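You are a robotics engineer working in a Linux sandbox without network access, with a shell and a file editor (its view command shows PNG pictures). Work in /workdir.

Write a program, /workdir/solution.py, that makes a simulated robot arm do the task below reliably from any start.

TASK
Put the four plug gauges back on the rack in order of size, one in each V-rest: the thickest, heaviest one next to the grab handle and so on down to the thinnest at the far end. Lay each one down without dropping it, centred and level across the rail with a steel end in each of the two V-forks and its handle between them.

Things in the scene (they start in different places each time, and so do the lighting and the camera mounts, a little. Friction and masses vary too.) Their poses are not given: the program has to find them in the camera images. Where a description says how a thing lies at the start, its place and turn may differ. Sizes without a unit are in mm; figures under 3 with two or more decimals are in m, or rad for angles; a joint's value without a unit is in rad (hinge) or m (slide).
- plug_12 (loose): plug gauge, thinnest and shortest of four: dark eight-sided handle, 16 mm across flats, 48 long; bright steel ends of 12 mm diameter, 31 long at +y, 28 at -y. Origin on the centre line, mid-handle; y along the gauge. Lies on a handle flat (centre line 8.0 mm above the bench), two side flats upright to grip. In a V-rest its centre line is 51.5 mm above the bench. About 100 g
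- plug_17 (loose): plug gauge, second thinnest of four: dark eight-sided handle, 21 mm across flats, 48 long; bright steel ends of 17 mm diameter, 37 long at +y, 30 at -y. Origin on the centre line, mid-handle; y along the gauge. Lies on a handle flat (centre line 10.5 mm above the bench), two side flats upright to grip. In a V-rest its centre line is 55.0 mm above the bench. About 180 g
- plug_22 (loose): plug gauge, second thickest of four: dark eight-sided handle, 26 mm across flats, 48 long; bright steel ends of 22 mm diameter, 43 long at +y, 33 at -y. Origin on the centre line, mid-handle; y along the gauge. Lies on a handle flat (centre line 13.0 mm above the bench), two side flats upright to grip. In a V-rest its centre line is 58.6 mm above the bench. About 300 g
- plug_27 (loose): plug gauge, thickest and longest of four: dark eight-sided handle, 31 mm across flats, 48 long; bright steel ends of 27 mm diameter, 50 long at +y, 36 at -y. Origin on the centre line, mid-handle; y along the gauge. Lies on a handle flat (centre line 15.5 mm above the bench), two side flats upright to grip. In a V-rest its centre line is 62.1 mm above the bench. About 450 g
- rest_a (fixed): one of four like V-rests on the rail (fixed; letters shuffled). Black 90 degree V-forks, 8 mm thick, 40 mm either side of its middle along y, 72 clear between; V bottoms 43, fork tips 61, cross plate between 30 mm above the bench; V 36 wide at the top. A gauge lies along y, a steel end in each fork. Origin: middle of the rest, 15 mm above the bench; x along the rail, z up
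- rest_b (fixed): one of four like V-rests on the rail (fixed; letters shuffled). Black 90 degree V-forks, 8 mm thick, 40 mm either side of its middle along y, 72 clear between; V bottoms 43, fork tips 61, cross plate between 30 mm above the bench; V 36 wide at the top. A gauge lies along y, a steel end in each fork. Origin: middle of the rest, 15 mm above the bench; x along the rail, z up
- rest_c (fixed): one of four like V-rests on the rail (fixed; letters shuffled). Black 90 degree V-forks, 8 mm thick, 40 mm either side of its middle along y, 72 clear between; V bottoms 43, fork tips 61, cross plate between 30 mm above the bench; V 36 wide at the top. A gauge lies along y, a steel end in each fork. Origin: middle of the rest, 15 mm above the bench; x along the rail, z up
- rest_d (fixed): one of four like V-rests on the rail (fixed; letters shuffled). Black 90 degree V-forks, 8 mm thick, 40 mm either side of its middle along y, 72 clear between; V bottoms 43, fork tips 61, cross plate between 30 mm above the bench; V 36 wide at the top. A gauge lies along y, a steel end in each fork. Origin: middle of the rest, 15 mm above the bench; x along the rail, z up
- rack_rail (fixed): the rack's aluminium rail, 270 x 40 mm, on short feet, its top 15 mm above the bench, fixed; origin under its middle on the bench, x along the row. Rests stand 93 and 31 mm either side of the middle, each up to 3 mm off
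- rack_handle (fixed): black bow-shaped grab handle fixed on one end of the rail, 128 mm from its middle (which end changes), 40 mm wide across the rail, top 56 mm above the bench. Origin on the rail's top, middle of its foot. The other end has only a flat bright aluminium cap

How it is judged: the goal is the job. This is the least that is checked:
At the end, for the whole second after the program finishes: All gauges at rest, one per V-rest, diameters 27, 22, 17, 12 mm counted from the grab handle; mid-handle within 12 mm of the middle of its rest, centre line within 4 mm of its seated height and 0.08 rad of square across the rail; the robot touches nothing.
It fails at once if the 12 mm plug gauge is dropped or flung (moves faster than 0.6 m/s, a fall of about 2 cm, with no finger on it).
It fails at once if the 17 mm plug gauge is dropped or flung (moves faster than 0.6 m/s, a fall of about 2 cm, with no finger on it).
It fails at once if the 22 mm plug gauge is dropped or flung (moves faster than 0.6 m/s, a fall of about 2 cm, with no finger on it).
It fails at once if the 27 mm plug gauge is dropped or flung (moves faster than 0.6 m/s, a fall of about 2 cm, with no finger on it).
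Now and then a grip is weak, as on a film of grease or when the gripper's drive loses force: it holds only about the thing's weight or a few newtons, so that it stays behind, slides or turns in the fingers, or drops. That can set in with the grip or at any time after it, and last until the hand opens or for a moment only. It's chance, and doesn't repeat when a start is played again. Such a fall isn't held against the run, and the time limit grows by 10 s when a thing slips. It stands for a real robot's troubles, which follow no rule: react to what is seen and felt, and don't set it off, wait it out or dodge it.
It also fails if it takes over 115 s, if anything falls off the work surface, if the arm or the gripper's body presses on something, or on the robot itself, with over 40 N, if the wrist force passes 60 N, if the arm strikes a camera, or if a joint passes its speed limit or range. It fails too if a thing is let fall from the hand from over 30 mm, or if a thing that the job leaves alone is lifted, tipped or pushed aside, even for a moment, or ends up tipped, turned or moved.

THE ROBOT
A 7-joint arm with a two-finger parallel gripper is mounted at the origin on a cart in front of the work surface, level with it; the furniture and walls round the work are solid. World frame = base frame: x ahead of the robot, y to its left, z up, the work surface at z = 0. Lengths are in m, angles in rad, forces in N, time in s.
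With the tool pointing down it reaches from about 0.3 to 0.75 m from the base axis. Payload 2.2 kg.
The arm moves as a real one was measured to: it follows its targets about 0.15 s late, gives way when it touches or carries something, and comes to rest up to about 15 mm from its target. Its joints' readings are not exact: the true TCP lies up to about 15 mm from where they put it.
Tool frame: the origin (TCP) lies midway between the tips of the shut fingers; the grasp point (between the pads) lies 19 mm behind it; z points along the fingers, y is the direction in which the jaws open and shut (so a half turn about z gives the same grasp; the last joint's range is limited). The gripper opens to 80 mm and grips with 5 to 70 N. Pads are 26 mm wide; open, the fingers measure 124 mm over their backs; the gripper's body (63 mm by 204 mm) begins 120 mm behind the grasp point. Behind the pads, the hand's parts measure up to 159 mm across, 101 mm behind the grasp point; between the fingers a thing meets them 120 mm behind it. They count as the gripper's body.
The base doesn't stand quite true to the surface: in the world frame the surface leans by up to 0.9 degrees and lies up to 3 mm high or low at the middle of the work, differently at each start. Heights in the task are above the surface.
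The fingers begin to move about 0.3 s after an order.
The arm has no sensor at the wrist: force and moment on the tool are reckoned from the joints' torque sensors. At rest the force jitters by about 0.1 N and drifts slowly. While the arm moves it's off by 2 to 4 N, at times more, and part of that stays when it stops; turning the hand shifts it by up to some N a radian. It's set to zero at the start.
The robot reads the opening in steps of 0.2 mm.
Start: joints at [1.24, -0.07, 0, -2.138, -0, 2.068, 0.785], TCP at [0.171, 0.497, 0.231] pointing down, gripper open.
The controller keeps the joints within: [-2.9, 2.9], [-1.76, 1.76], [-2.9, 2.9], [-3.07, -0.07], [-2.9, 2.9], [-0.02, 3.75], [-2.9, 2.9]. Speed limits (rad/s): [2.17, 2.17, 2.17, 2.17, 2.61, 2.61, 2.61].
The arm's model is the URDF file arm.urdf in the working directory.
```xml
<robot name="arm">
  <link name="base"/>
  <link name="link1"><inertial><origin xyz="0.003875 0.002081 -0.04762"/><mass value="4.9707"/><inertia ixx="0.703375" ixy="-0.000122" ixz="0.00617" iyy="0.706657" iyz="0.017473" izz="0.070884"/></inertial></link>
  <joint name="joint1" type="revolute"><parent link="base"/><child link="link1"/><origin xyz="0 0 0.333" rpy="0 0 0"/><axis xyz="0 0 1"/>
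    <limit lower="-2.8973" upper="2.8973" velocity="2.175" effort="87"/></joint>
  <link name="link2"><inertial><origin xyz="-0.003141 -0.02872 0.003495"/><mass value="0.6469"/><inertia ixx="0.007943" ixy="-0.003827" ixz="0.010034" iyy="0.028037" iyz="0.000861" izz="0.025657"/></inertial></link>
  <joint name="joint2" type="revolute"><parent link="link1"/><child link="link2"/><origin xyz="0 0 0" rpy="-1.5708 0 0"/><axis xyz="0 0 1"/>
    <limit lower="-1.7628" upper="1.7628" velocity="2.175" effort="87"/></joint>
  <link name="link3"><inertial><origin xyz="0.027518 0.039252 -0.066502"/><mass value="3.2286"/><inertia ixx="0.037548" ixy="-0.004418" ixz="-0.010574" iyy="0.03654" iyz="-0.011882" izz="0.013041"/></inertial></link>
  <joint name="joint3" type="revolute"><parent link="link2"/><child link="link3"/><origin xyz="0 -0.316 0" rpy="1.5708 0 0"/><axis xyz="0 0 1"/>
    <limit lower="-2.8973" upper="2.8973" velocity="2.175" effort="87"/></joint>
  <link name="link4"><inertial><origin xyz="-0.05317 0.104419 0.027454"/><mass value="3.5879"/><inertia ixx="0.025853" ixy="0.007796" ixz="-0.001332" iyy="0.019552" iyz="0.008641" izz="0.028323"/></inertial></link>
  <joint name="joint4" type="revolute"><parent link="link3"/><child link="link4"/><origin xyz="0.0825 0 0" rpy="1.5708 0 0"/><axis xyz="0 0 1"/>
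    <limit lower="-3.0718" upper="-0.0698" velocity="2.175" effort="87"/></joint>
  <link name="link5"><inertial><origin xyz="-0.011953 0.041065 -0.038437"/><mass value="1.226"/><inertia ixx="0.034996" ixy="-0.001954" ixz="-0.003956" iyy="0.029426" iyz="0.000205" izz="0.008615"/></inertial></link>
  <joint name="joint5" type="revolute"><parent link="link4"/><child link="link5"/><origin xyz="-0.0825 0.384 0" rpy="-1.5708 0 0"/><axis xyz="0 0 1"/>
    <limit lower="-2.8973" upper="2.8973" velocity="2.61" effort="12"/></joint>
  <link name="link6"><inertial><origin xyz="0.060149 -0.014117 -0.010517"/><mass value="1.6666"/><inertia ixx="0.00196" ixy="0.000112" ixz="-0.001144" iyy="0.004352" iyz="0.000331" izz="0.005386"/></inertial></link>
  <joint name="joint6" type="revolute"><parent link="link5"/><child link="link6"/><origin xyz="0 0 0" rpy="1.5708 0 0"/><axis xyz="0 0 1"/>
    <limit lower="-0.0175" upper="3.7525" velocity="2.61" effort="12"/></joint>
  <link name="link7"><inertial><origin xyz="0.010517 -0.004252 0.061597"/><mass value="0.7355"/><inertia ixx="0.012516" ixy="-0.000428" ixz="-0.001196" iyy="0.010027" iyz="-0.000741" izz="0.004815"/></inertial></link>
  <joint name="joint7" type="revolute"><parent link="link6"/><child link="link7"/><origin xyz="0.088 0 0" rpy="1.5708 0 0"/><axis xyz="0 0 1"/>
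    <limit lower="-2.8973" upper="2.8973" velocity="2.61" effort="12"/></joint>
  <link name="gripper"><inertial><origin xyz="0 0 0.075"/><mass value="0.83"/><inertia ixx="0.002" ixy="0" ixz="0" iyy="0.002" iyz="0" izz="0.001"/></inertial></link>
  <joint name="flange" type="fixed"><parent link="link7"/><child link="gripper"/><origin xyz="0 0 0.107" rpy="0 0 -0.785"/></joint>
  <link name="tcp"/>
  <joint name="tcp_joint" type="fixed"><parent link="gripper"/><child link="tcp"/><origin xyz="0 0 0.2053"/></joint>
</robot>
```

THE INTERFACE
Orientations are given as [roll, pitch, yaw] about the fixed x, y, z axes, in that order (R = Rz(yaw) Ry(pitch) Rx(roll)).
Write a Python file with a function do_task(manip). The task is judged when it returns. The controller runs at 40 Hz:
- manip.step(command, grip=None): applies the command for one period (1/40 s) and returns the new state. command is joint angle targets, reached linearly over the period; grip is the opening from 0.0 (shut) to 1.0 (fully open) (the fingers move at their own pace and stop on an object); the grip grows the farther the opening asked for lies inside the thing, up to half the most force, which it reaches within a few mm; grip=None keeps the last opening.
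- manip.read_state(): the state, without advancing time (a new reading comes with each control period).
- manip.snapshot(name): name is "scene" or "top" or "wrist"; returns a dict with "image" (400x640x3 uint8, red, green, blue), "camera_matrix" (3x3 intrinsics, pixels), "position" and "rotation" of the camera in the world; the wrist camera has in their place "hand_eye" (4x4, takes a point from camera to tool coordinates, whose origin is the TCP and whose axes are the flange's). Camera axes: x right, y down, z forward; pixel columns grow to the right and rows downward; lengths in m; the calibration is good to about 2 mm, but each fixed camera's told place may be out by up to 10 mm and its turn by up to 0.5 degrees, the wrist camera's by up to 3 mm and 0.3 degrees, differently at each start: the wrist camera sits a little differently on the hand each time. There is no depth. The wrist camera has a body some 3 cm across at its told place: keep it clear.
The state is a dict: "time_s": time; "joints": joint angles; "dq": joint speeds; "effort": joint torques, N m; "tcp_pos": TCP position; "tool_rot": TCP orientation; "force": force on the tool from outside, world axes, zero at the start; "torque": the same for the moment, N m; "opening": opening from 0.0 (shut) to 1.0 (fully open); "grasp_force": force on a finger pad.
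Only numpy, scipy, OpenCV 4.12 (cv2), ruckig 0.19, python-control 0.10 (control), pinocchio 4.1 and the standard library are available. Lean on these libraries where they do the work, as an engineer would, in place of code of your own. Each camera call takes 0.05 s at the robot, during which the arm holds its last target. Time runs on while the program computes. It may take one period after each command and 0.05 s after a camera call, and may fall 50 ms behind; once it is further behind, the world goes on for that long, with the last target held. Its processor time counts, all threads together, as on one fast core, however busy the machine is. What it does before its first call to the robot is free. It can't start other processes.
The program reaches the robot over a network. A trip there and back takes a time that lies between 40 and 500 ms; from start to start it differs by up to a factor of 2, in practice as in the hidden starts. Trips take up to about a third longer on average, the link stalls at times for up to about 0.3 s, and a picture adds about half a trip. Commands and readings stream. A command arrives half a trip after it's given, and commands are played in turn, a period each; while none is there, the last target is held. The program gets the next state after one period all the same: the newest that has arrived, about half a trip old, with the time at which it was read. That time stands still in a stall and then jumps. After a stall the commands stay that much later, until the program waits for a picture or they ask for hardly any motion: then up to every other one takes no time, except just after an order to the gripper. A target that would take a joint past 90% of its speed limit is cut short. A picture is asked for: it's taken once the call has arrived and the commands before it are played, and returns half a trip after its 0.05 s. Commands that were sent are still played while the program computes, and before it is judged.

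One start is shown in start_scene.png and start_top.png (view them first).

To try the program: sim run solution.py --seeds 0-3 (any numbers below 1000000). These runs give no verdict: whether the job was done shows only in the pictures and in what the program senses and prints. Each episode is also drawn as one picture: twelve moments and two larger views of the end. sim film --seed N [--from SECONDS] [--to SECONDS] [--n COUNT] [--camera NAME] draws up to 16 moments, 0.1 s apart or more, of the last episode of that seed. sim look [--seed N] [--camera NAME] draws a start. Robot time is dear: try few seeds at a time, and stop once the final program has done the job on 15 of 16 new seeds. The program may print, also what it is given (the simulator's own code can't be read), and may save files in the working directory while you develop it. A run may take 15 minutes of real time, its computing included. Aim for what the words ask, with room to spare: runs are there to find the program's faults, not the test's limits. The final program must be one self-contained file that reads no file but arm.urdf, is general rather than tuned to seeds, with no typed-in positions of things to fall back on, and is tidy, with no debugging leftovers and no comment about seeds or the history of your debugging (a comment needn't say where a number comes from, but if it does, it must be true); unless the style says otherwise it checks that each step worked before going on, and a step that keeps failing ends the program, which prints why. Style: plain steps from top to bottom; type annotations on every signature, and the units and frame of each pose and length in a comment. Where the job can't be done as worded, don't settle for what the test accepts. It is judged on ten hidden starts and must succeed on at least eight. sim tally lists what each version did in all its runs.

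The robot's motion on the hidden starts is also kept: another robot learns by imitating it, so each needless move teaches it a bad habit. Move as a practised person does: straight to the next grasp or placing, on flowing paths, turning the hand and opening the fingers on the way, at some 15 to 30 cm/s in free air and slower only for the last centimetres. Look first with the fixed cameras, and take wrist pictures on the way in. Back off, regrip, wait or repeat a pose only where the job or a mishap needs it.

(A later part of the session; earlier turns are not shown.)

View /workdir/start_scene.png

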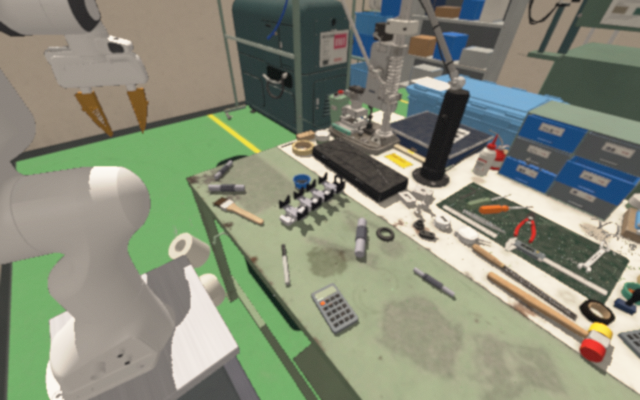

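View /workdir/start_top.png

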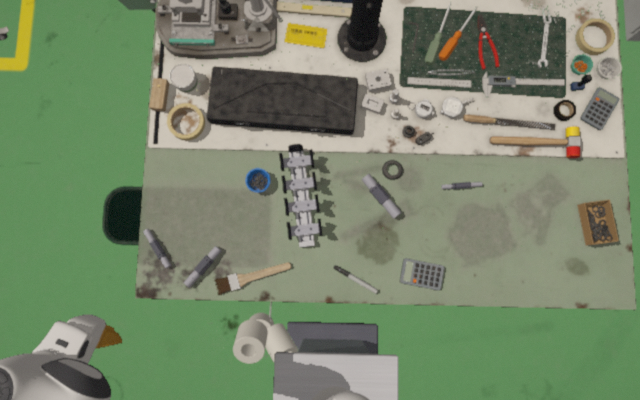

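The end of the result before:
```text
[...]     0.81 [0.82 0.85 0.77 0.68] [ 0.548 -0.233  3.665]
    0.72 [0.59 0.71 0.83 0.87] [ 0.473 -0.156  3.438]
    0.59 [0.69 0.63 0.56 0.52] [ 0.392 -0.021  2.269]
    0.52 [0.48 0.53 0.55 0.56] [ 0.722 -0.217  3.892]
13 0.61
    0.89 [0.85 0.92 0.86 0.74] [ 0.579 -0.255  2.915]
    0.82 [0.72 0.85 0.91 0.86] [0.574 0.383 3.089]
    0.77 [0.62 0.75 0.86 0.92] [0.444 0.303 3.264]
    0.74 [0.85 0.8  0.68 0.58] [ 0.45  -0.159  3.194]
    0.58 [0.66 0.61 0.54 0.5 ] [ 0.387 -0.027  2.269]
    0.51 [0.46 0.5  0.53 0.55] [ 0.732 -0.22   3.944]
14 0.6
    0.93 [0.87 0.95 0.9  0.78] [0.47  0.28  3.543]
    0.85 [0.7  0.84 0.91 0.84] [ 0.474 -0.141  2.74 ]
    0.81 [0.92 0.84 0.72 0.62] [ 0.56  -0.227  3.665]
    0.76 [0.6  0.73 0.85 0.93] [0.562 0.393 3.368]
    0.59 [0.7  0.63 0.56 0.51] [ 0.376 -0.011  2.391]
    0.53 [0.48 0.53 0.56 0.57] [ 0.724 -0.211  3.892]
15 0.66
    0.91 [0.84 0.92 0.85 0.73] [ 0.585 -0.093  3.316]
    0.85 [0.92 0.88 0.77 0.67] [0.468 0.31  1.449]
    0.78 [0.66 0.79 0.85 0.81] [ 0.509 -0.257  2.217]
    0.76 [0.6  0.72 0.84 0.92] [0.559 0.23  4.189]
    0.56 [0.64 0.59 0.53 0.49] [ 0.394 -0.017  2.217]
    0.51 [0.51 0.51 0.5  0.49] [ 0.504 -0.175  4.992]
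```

```bash
cd /workdir; cat vis0.py vis1.py vis2.py | python -c "
import sys,re
s=sys.stdin.read()
s=re.sub(r'if __name__.*?(?=\n(import|from) |\Z)','',s,flags=re.S); s=re.sub(r'from vis\d.*\n','',s); print(s)" > probe2.py
cat >> probe2.py <<'E'
import pinocchio as pin
M=pin.buildModelFromUrdf('arm.urdf'); D=M.createData(); FR=M.getFrameId('tcp')
def fk(q): pin.framesForwardKinematics(M,D,q); return D.oMf[FR].homogeneous.copy()
def ik(p,yaw,q):
    R=Rot.from_euler('xyz',[np.pi,0,yaw]).as_matrix(); q=q.copy()
    for _ in range(3):
        T=fk(q); e=np.r_[p-T[:3,3],pin.log3(R@T[:3,:3].T),-q[2]]
        J=np.vstack([pin.computeFrameJacobian(M,D,q,FR,pin.LOCAL_WORLD_ALIGNED),np.eye(7)[2]])
        q+=np.linalg.solve(J,e)
    return q
def do_task(manip):
    st=manip.read_state(); s=manip.snapshot('top'); log=[]; pics=[('start',manip.snapshot('wrist'),st)]
    o=detect(s); P=s['camera_matrix']@np.linalg.inv(cam(s))[:3]
    r=sweep(np.log(s['image'].astype(np.float32).mean(2)+15),P,(.5,0,.048),.32,.004,np.radians(np.arange(0,180,4)),rscore)[0]
    o=sorted(o,key=lambda c:-max(v[0] for v in c[1]))[:4]
    gs=[max(c[1],key=lambda v:v[0]) for c in o]; gs.sort(key=lambda g:-g[2])
    S={'q':st['joints'].copy(),'x':np.r_[st['tcp_pos'],st['tool_rot'][2]]}
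    def go(x,T,hold,grip=None):
        x=np.array(x); x0=S['x']; n=int(T*40)
        for i in range(1,n+int(hold*40)+1):
            u=min(i/n,1); xx=x0+(x-x0)*(10*u**3-15*u**4+6*u**5)
            S['q']=ik(xx[:3],xx[3],S['q']); log.append((S['q'].copy(),xx,manip.step(S['q'],grip)))
        S['x']=x
    def pic(n,g):
        a=manip.read_state(); im=manip.snapshot('wrist'); pics.append((n,im,manip.read_state(),g,a,len(log)))
    def gauge(g):
        yaw=(g[3]+np.pi/2)%np.pi
        go([g[1],g[2],.11,yaw],2,0,.7); pic('g',g); go(S['x'],.1,.6); pic('g',g)
        go([g[1],g[2],.06,yaw],.8,.6); pic('g',g)
        go([g[1],g[2],.13,yaw],.6,0)
    gauge(gs[0]); gauge(gs[1])
    yaw=(r[3]+np.pi/2)%np.pi
    for d,z in ((.093,.13),(.093,.095),(-.031,.095),(-.093,.11)):
        go([r[1]+d*np.cos(r[3]),r[2]+d*np.sin(r[3]),z,yaw],1.5 if z>.12 else .8,.5,.35); pic('r',r)
    go([*S['x'][:2],.14,yaw],.5,0)
    gauge(gs[2]); gauge(gs[3])
    pickle.dump((log,pics,s),open('data/m.pkl','wb'))
E
for s in 0 11; do sim run probe2.py --seeds $s; mv data/m.pkl data/m$s.pkl; done
cat > plot1.py <<'E'
import pickle,numpy as np,cv2,matplotlib; matplotlib.use('Agg'); import matplotlib.pyplot as plt
f,ax=plt.subplots(6,1,figsize=(18,15))
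for n,k in enumerate((0,11)):
    log,pics,s=pickle.load(open(f'data/m{k}.pkl','rb'))
    t=np.array([l[2]['time_s'] for l in log])
    ax[3*n].plot(t,[1000*(l[2]['tcp_pos']-l[1][:3]) for l in log]); ax[3*n].set_ylim(-20,20)
    ax[3*n+1].plot(t,[1000*(l[2]['joints']-l[0]) for l in log]); ax[3*n+1].set_ylim(-30,30); ax[3*n+1].legend(list('1234567'))
    ax[3*n+2].plot(t,[l[2]['force'] for l in log])
for a in ax:a.grid()
plt.tight_layout(); plt.savefig('m.png',dpi=90)
ims=[]
for k in (0,11):
    log,pics,s=pickle.load(open(f'data/m{k}.pkl','rb')); ims+=[pics[i][1]['image'][...,::-1] for i in (2,6,8,9,13,16)]
cv2.imwrite('m2.png',np.vstack([np.hstack(ims[i:i+3]) for i in (0,3,6,9)]))
E
python plot1.py
```

View /workdir/m.png

View /workdir/m2.png

```text
seed 0: ran (30.21 s, 0.48 s of it while the program computed)
  peaks (forces smoothed over 0.04 s; joint_speed as a share of its limit): {'wrist_N': 2.78, 'joint_speed': 0.82}
seed 0 drawn, picture: /workdir/pics/film_19_0.png
1 run
seed 11: ran (29.58 s, 0.4 s of it while the program computed)
  peaks (forces smoothed over 0.04 s; joint_speed as a share of its limit): {'wrist_N': 2.28, 'joint_speed': 0.78}
seed 11 drawn, picture: /workdir/pics/film_20_11.png
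1 run
```

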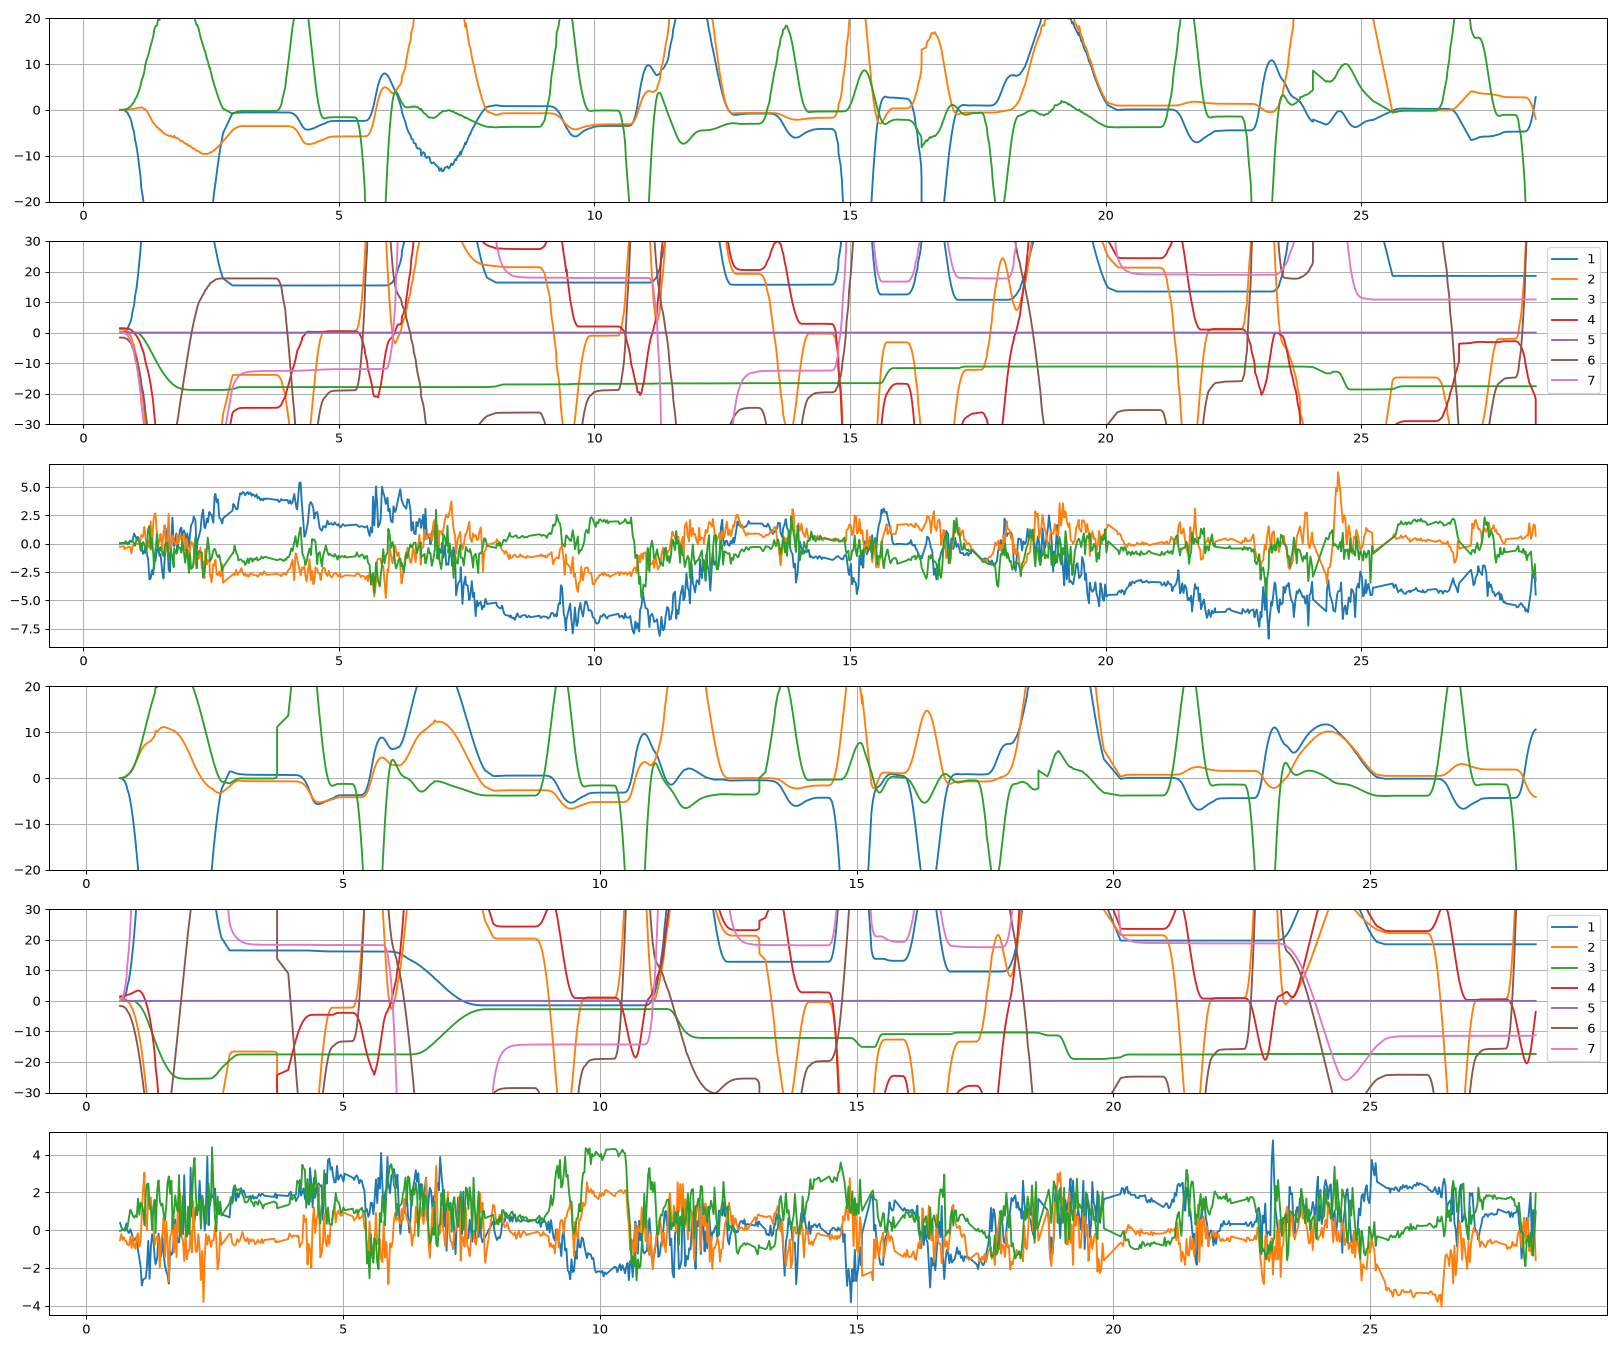

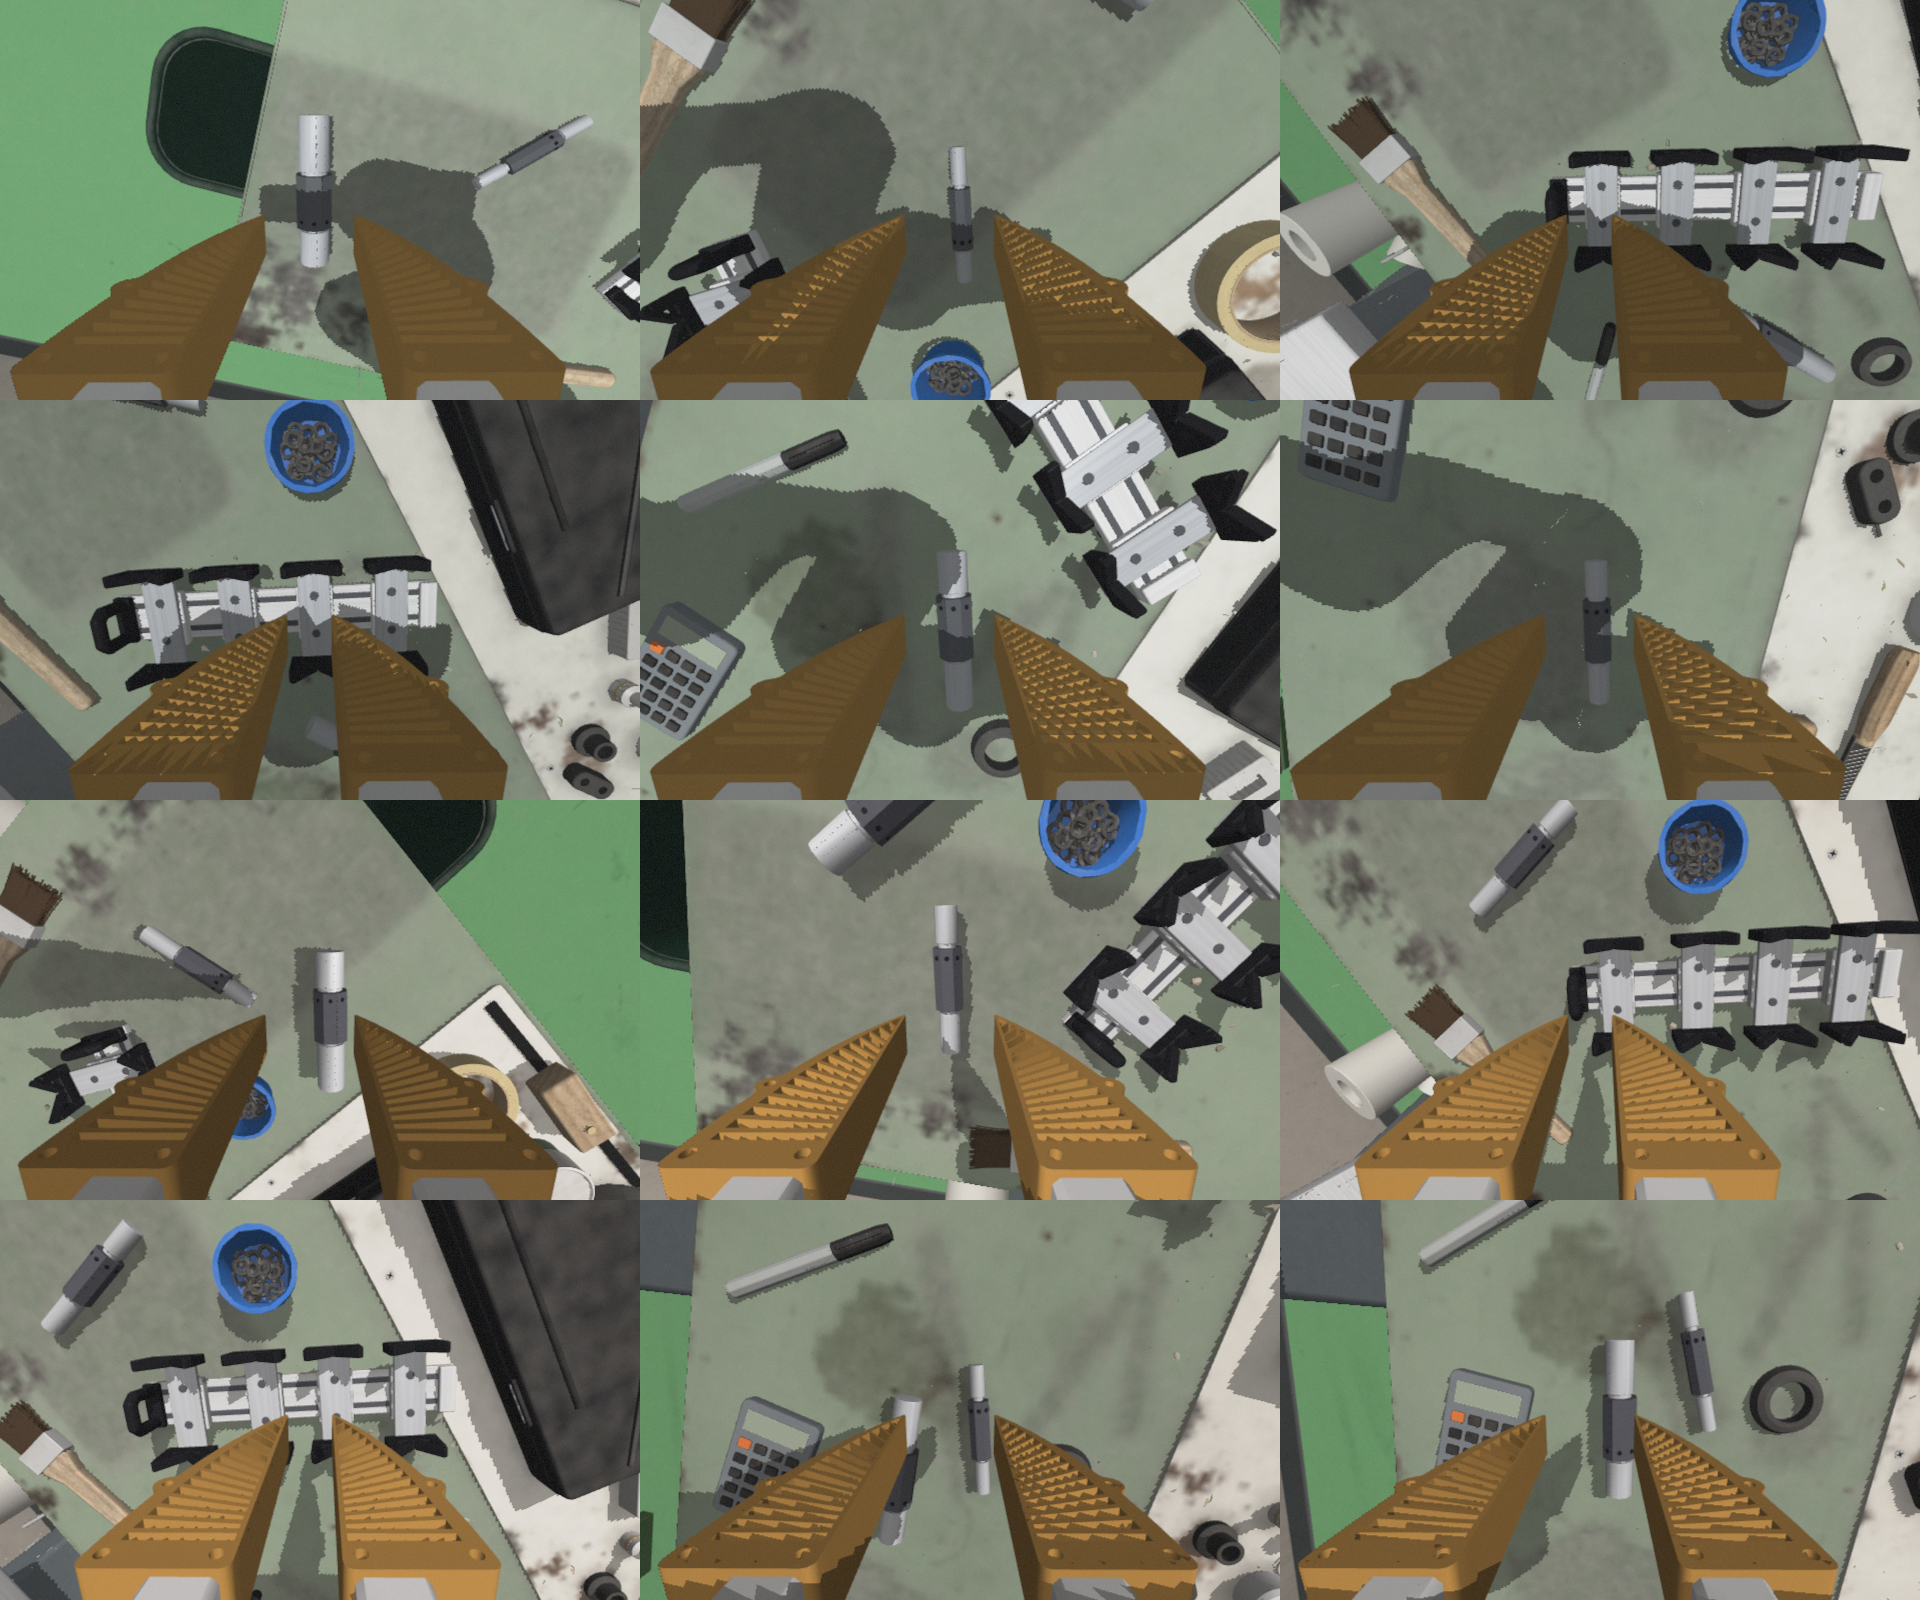

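```bash
cd /workdir; cat > ident.py <<'E'
import pickle,numpy as np,cv2,matplotlib; matplotlib.use('Agg'); import matplotlib.pyplot as plt
import pinocchio as pin
from scipy.optimize import least_squares
np.set_printoptions(precision=3,suppress=True,linewidth=150)
M=pin.buildModelFromUrdf('arm.urdf'); D=M.createData(); FR=M.getFrameId('tcp'); FG=M.getFrameId('gripper')
f,ax=plt.subplots(7,2,figsize=(18,15))
for n,k in enumerate((0,11)):
    log,pics,s=pickle.load(open(f'data/m{k}.pkl','rb'))
    t=np.array([l[2]['time_s'] for l in log]); qc=np.array([l[0] for l in log]); q=np.array([l[2]['joints'] for l in log]); dq=np.array([l[2]['dq'] for l in log])
    print(np.round(np.diff(t)[:60],3)); print([(round(p[4]['time_s'],3),round(p[2]['time_s'],3),round(log[p[5]][2]['time_s'],3)) for p in pics[1:-1]])
    Kq=np.diag([40,30,50,25,35,25,10.]); Kx=np.diag([750,750,750,15,15,15.]); Dq=np.diag([4,6,5,5,3,2,1.]); Dx=np.diag([37,37,37,2,2,2.])
    Js=[pin.computeFrameJacobian(M,D,x,FG,pin.LOCAL_WORLD_ALIGNED).copy() for x in q]
    ddq=np.gradient(dq,.025,axis=0)
    for d in (3,):
        tau=np.array([(Kq+Js[i].T@Kx@Js[i])@(qc[max(i-d,0)]-q[i])-(Dq+Js[i].T@Dx@Js[i])@dq[i]-pin.crba(M,D,q[i])@ddq[i] for i in range(len(q))])
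        for j in range(7): ax[j,n].plot(t,tau[:,j],t,dq[:,j]*2); ax[j,n].set_ylim(-3,3); ax[j,n].grid()
plt.tight_layout(); plt.savefig('m.png',dpi=90)
log,pics,s=pickle.load(open(f'data/m11.pkl','rb'))
a=pics[8][1]['image'][110:300,270:640,::-1]; log,pics,s=pickle.load(open(f'data/m0.pkl','rb')); b=pics[13][1]['image'][0:190,270:640,::-1]
cv2.imwrite('m2.png',cv2.resize(np.vstack([a,b]),None,fx=4,fy=4,interpolation=cv2.INTER_CUBIC))
E
python ident.py
```

View /workdir/m.png

View /workdir/m2.png

```text
[0.075 0.017 0.025 0.033 0.017 0.033 0.025 0.017 0.033 0.017 0.033 0.025 0.025 0.025 0.017 0.033 0.025 0.017 0.025 0.033 0.025 0.025 0.025 0.025
 0.017 0.025 0.033 0.017 0.033 0.017 0.033 0.025 0.025 0.025 0.025 0.025 0.025 0.017 0.033 0.025 0.008 0.042 0.017 0.025 0.033 0.025 0.017 0.033
 0.025 0.025 0.017 0.033 0.017 0.025 0.033 0.017 0.033 0.025 0.017 0.025]
[(2.733, 2.883, 2.917), (3.583, 3.742, 3.775), (5.142, 5.3, 5.325), (7.9, 8.042, 8.075), (8.742, 8.9, 8.925), (10.3, 10.442, 10.467), (13.042, 13.2, 13.217), (14.5, 14.633, 14.658), (15.925, 16.092, 16.117), (17.383, 17.55, 17.575), (20.05, 20.2, 20.225), (20.9, 21.058, 21.075), (22.458, 22.633, 22.667), (25.233, 25.592, 25.617), (26.3, 26.442, 26.467)]
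[0.025 0.025 0.025 0.025 0.025 0.017 0.033 0.025 0.025 0.025 0.025 0.025 0.025 0.025 0.025 0.025 0.025 0.025 0.025 0.025 0.025 0.025 0.025 0.025
 0.025 0.025 0.025 0.017 0.033 0.025 0.025 0.025 0.025 0.025 0.025 0.025 0.025 0.025 0.025 0.025 0.025 0.025 0.025 0.025 0.025 0.025 0.025 0.025
 0.025 0.025 0.025 0.025 0.025 0.025 0.025 0.025 0.025 0.025 0.025 0.025]
[(2.633, 2.767, 2.792), (3.467, 3.633, 3.658), (5.033, 5.167, 5.192), (7.767, 7.9, 7.925), (8.6, 8.725, 8.75), (10.125, 10.267, 10.292), (12.867, 13.0, 13.025), (14.3, 14.442, 14.467), (15.742, 15.883, 15.908), (17.183, 17.317, 17.342), (19.817, 20.117, 20.142), (20.817, 20.95, 20.975), (22.292, 22.533, 22.558), (25.133, 25.267, 25.292), (25.967, 26.092, 26.117)]
```

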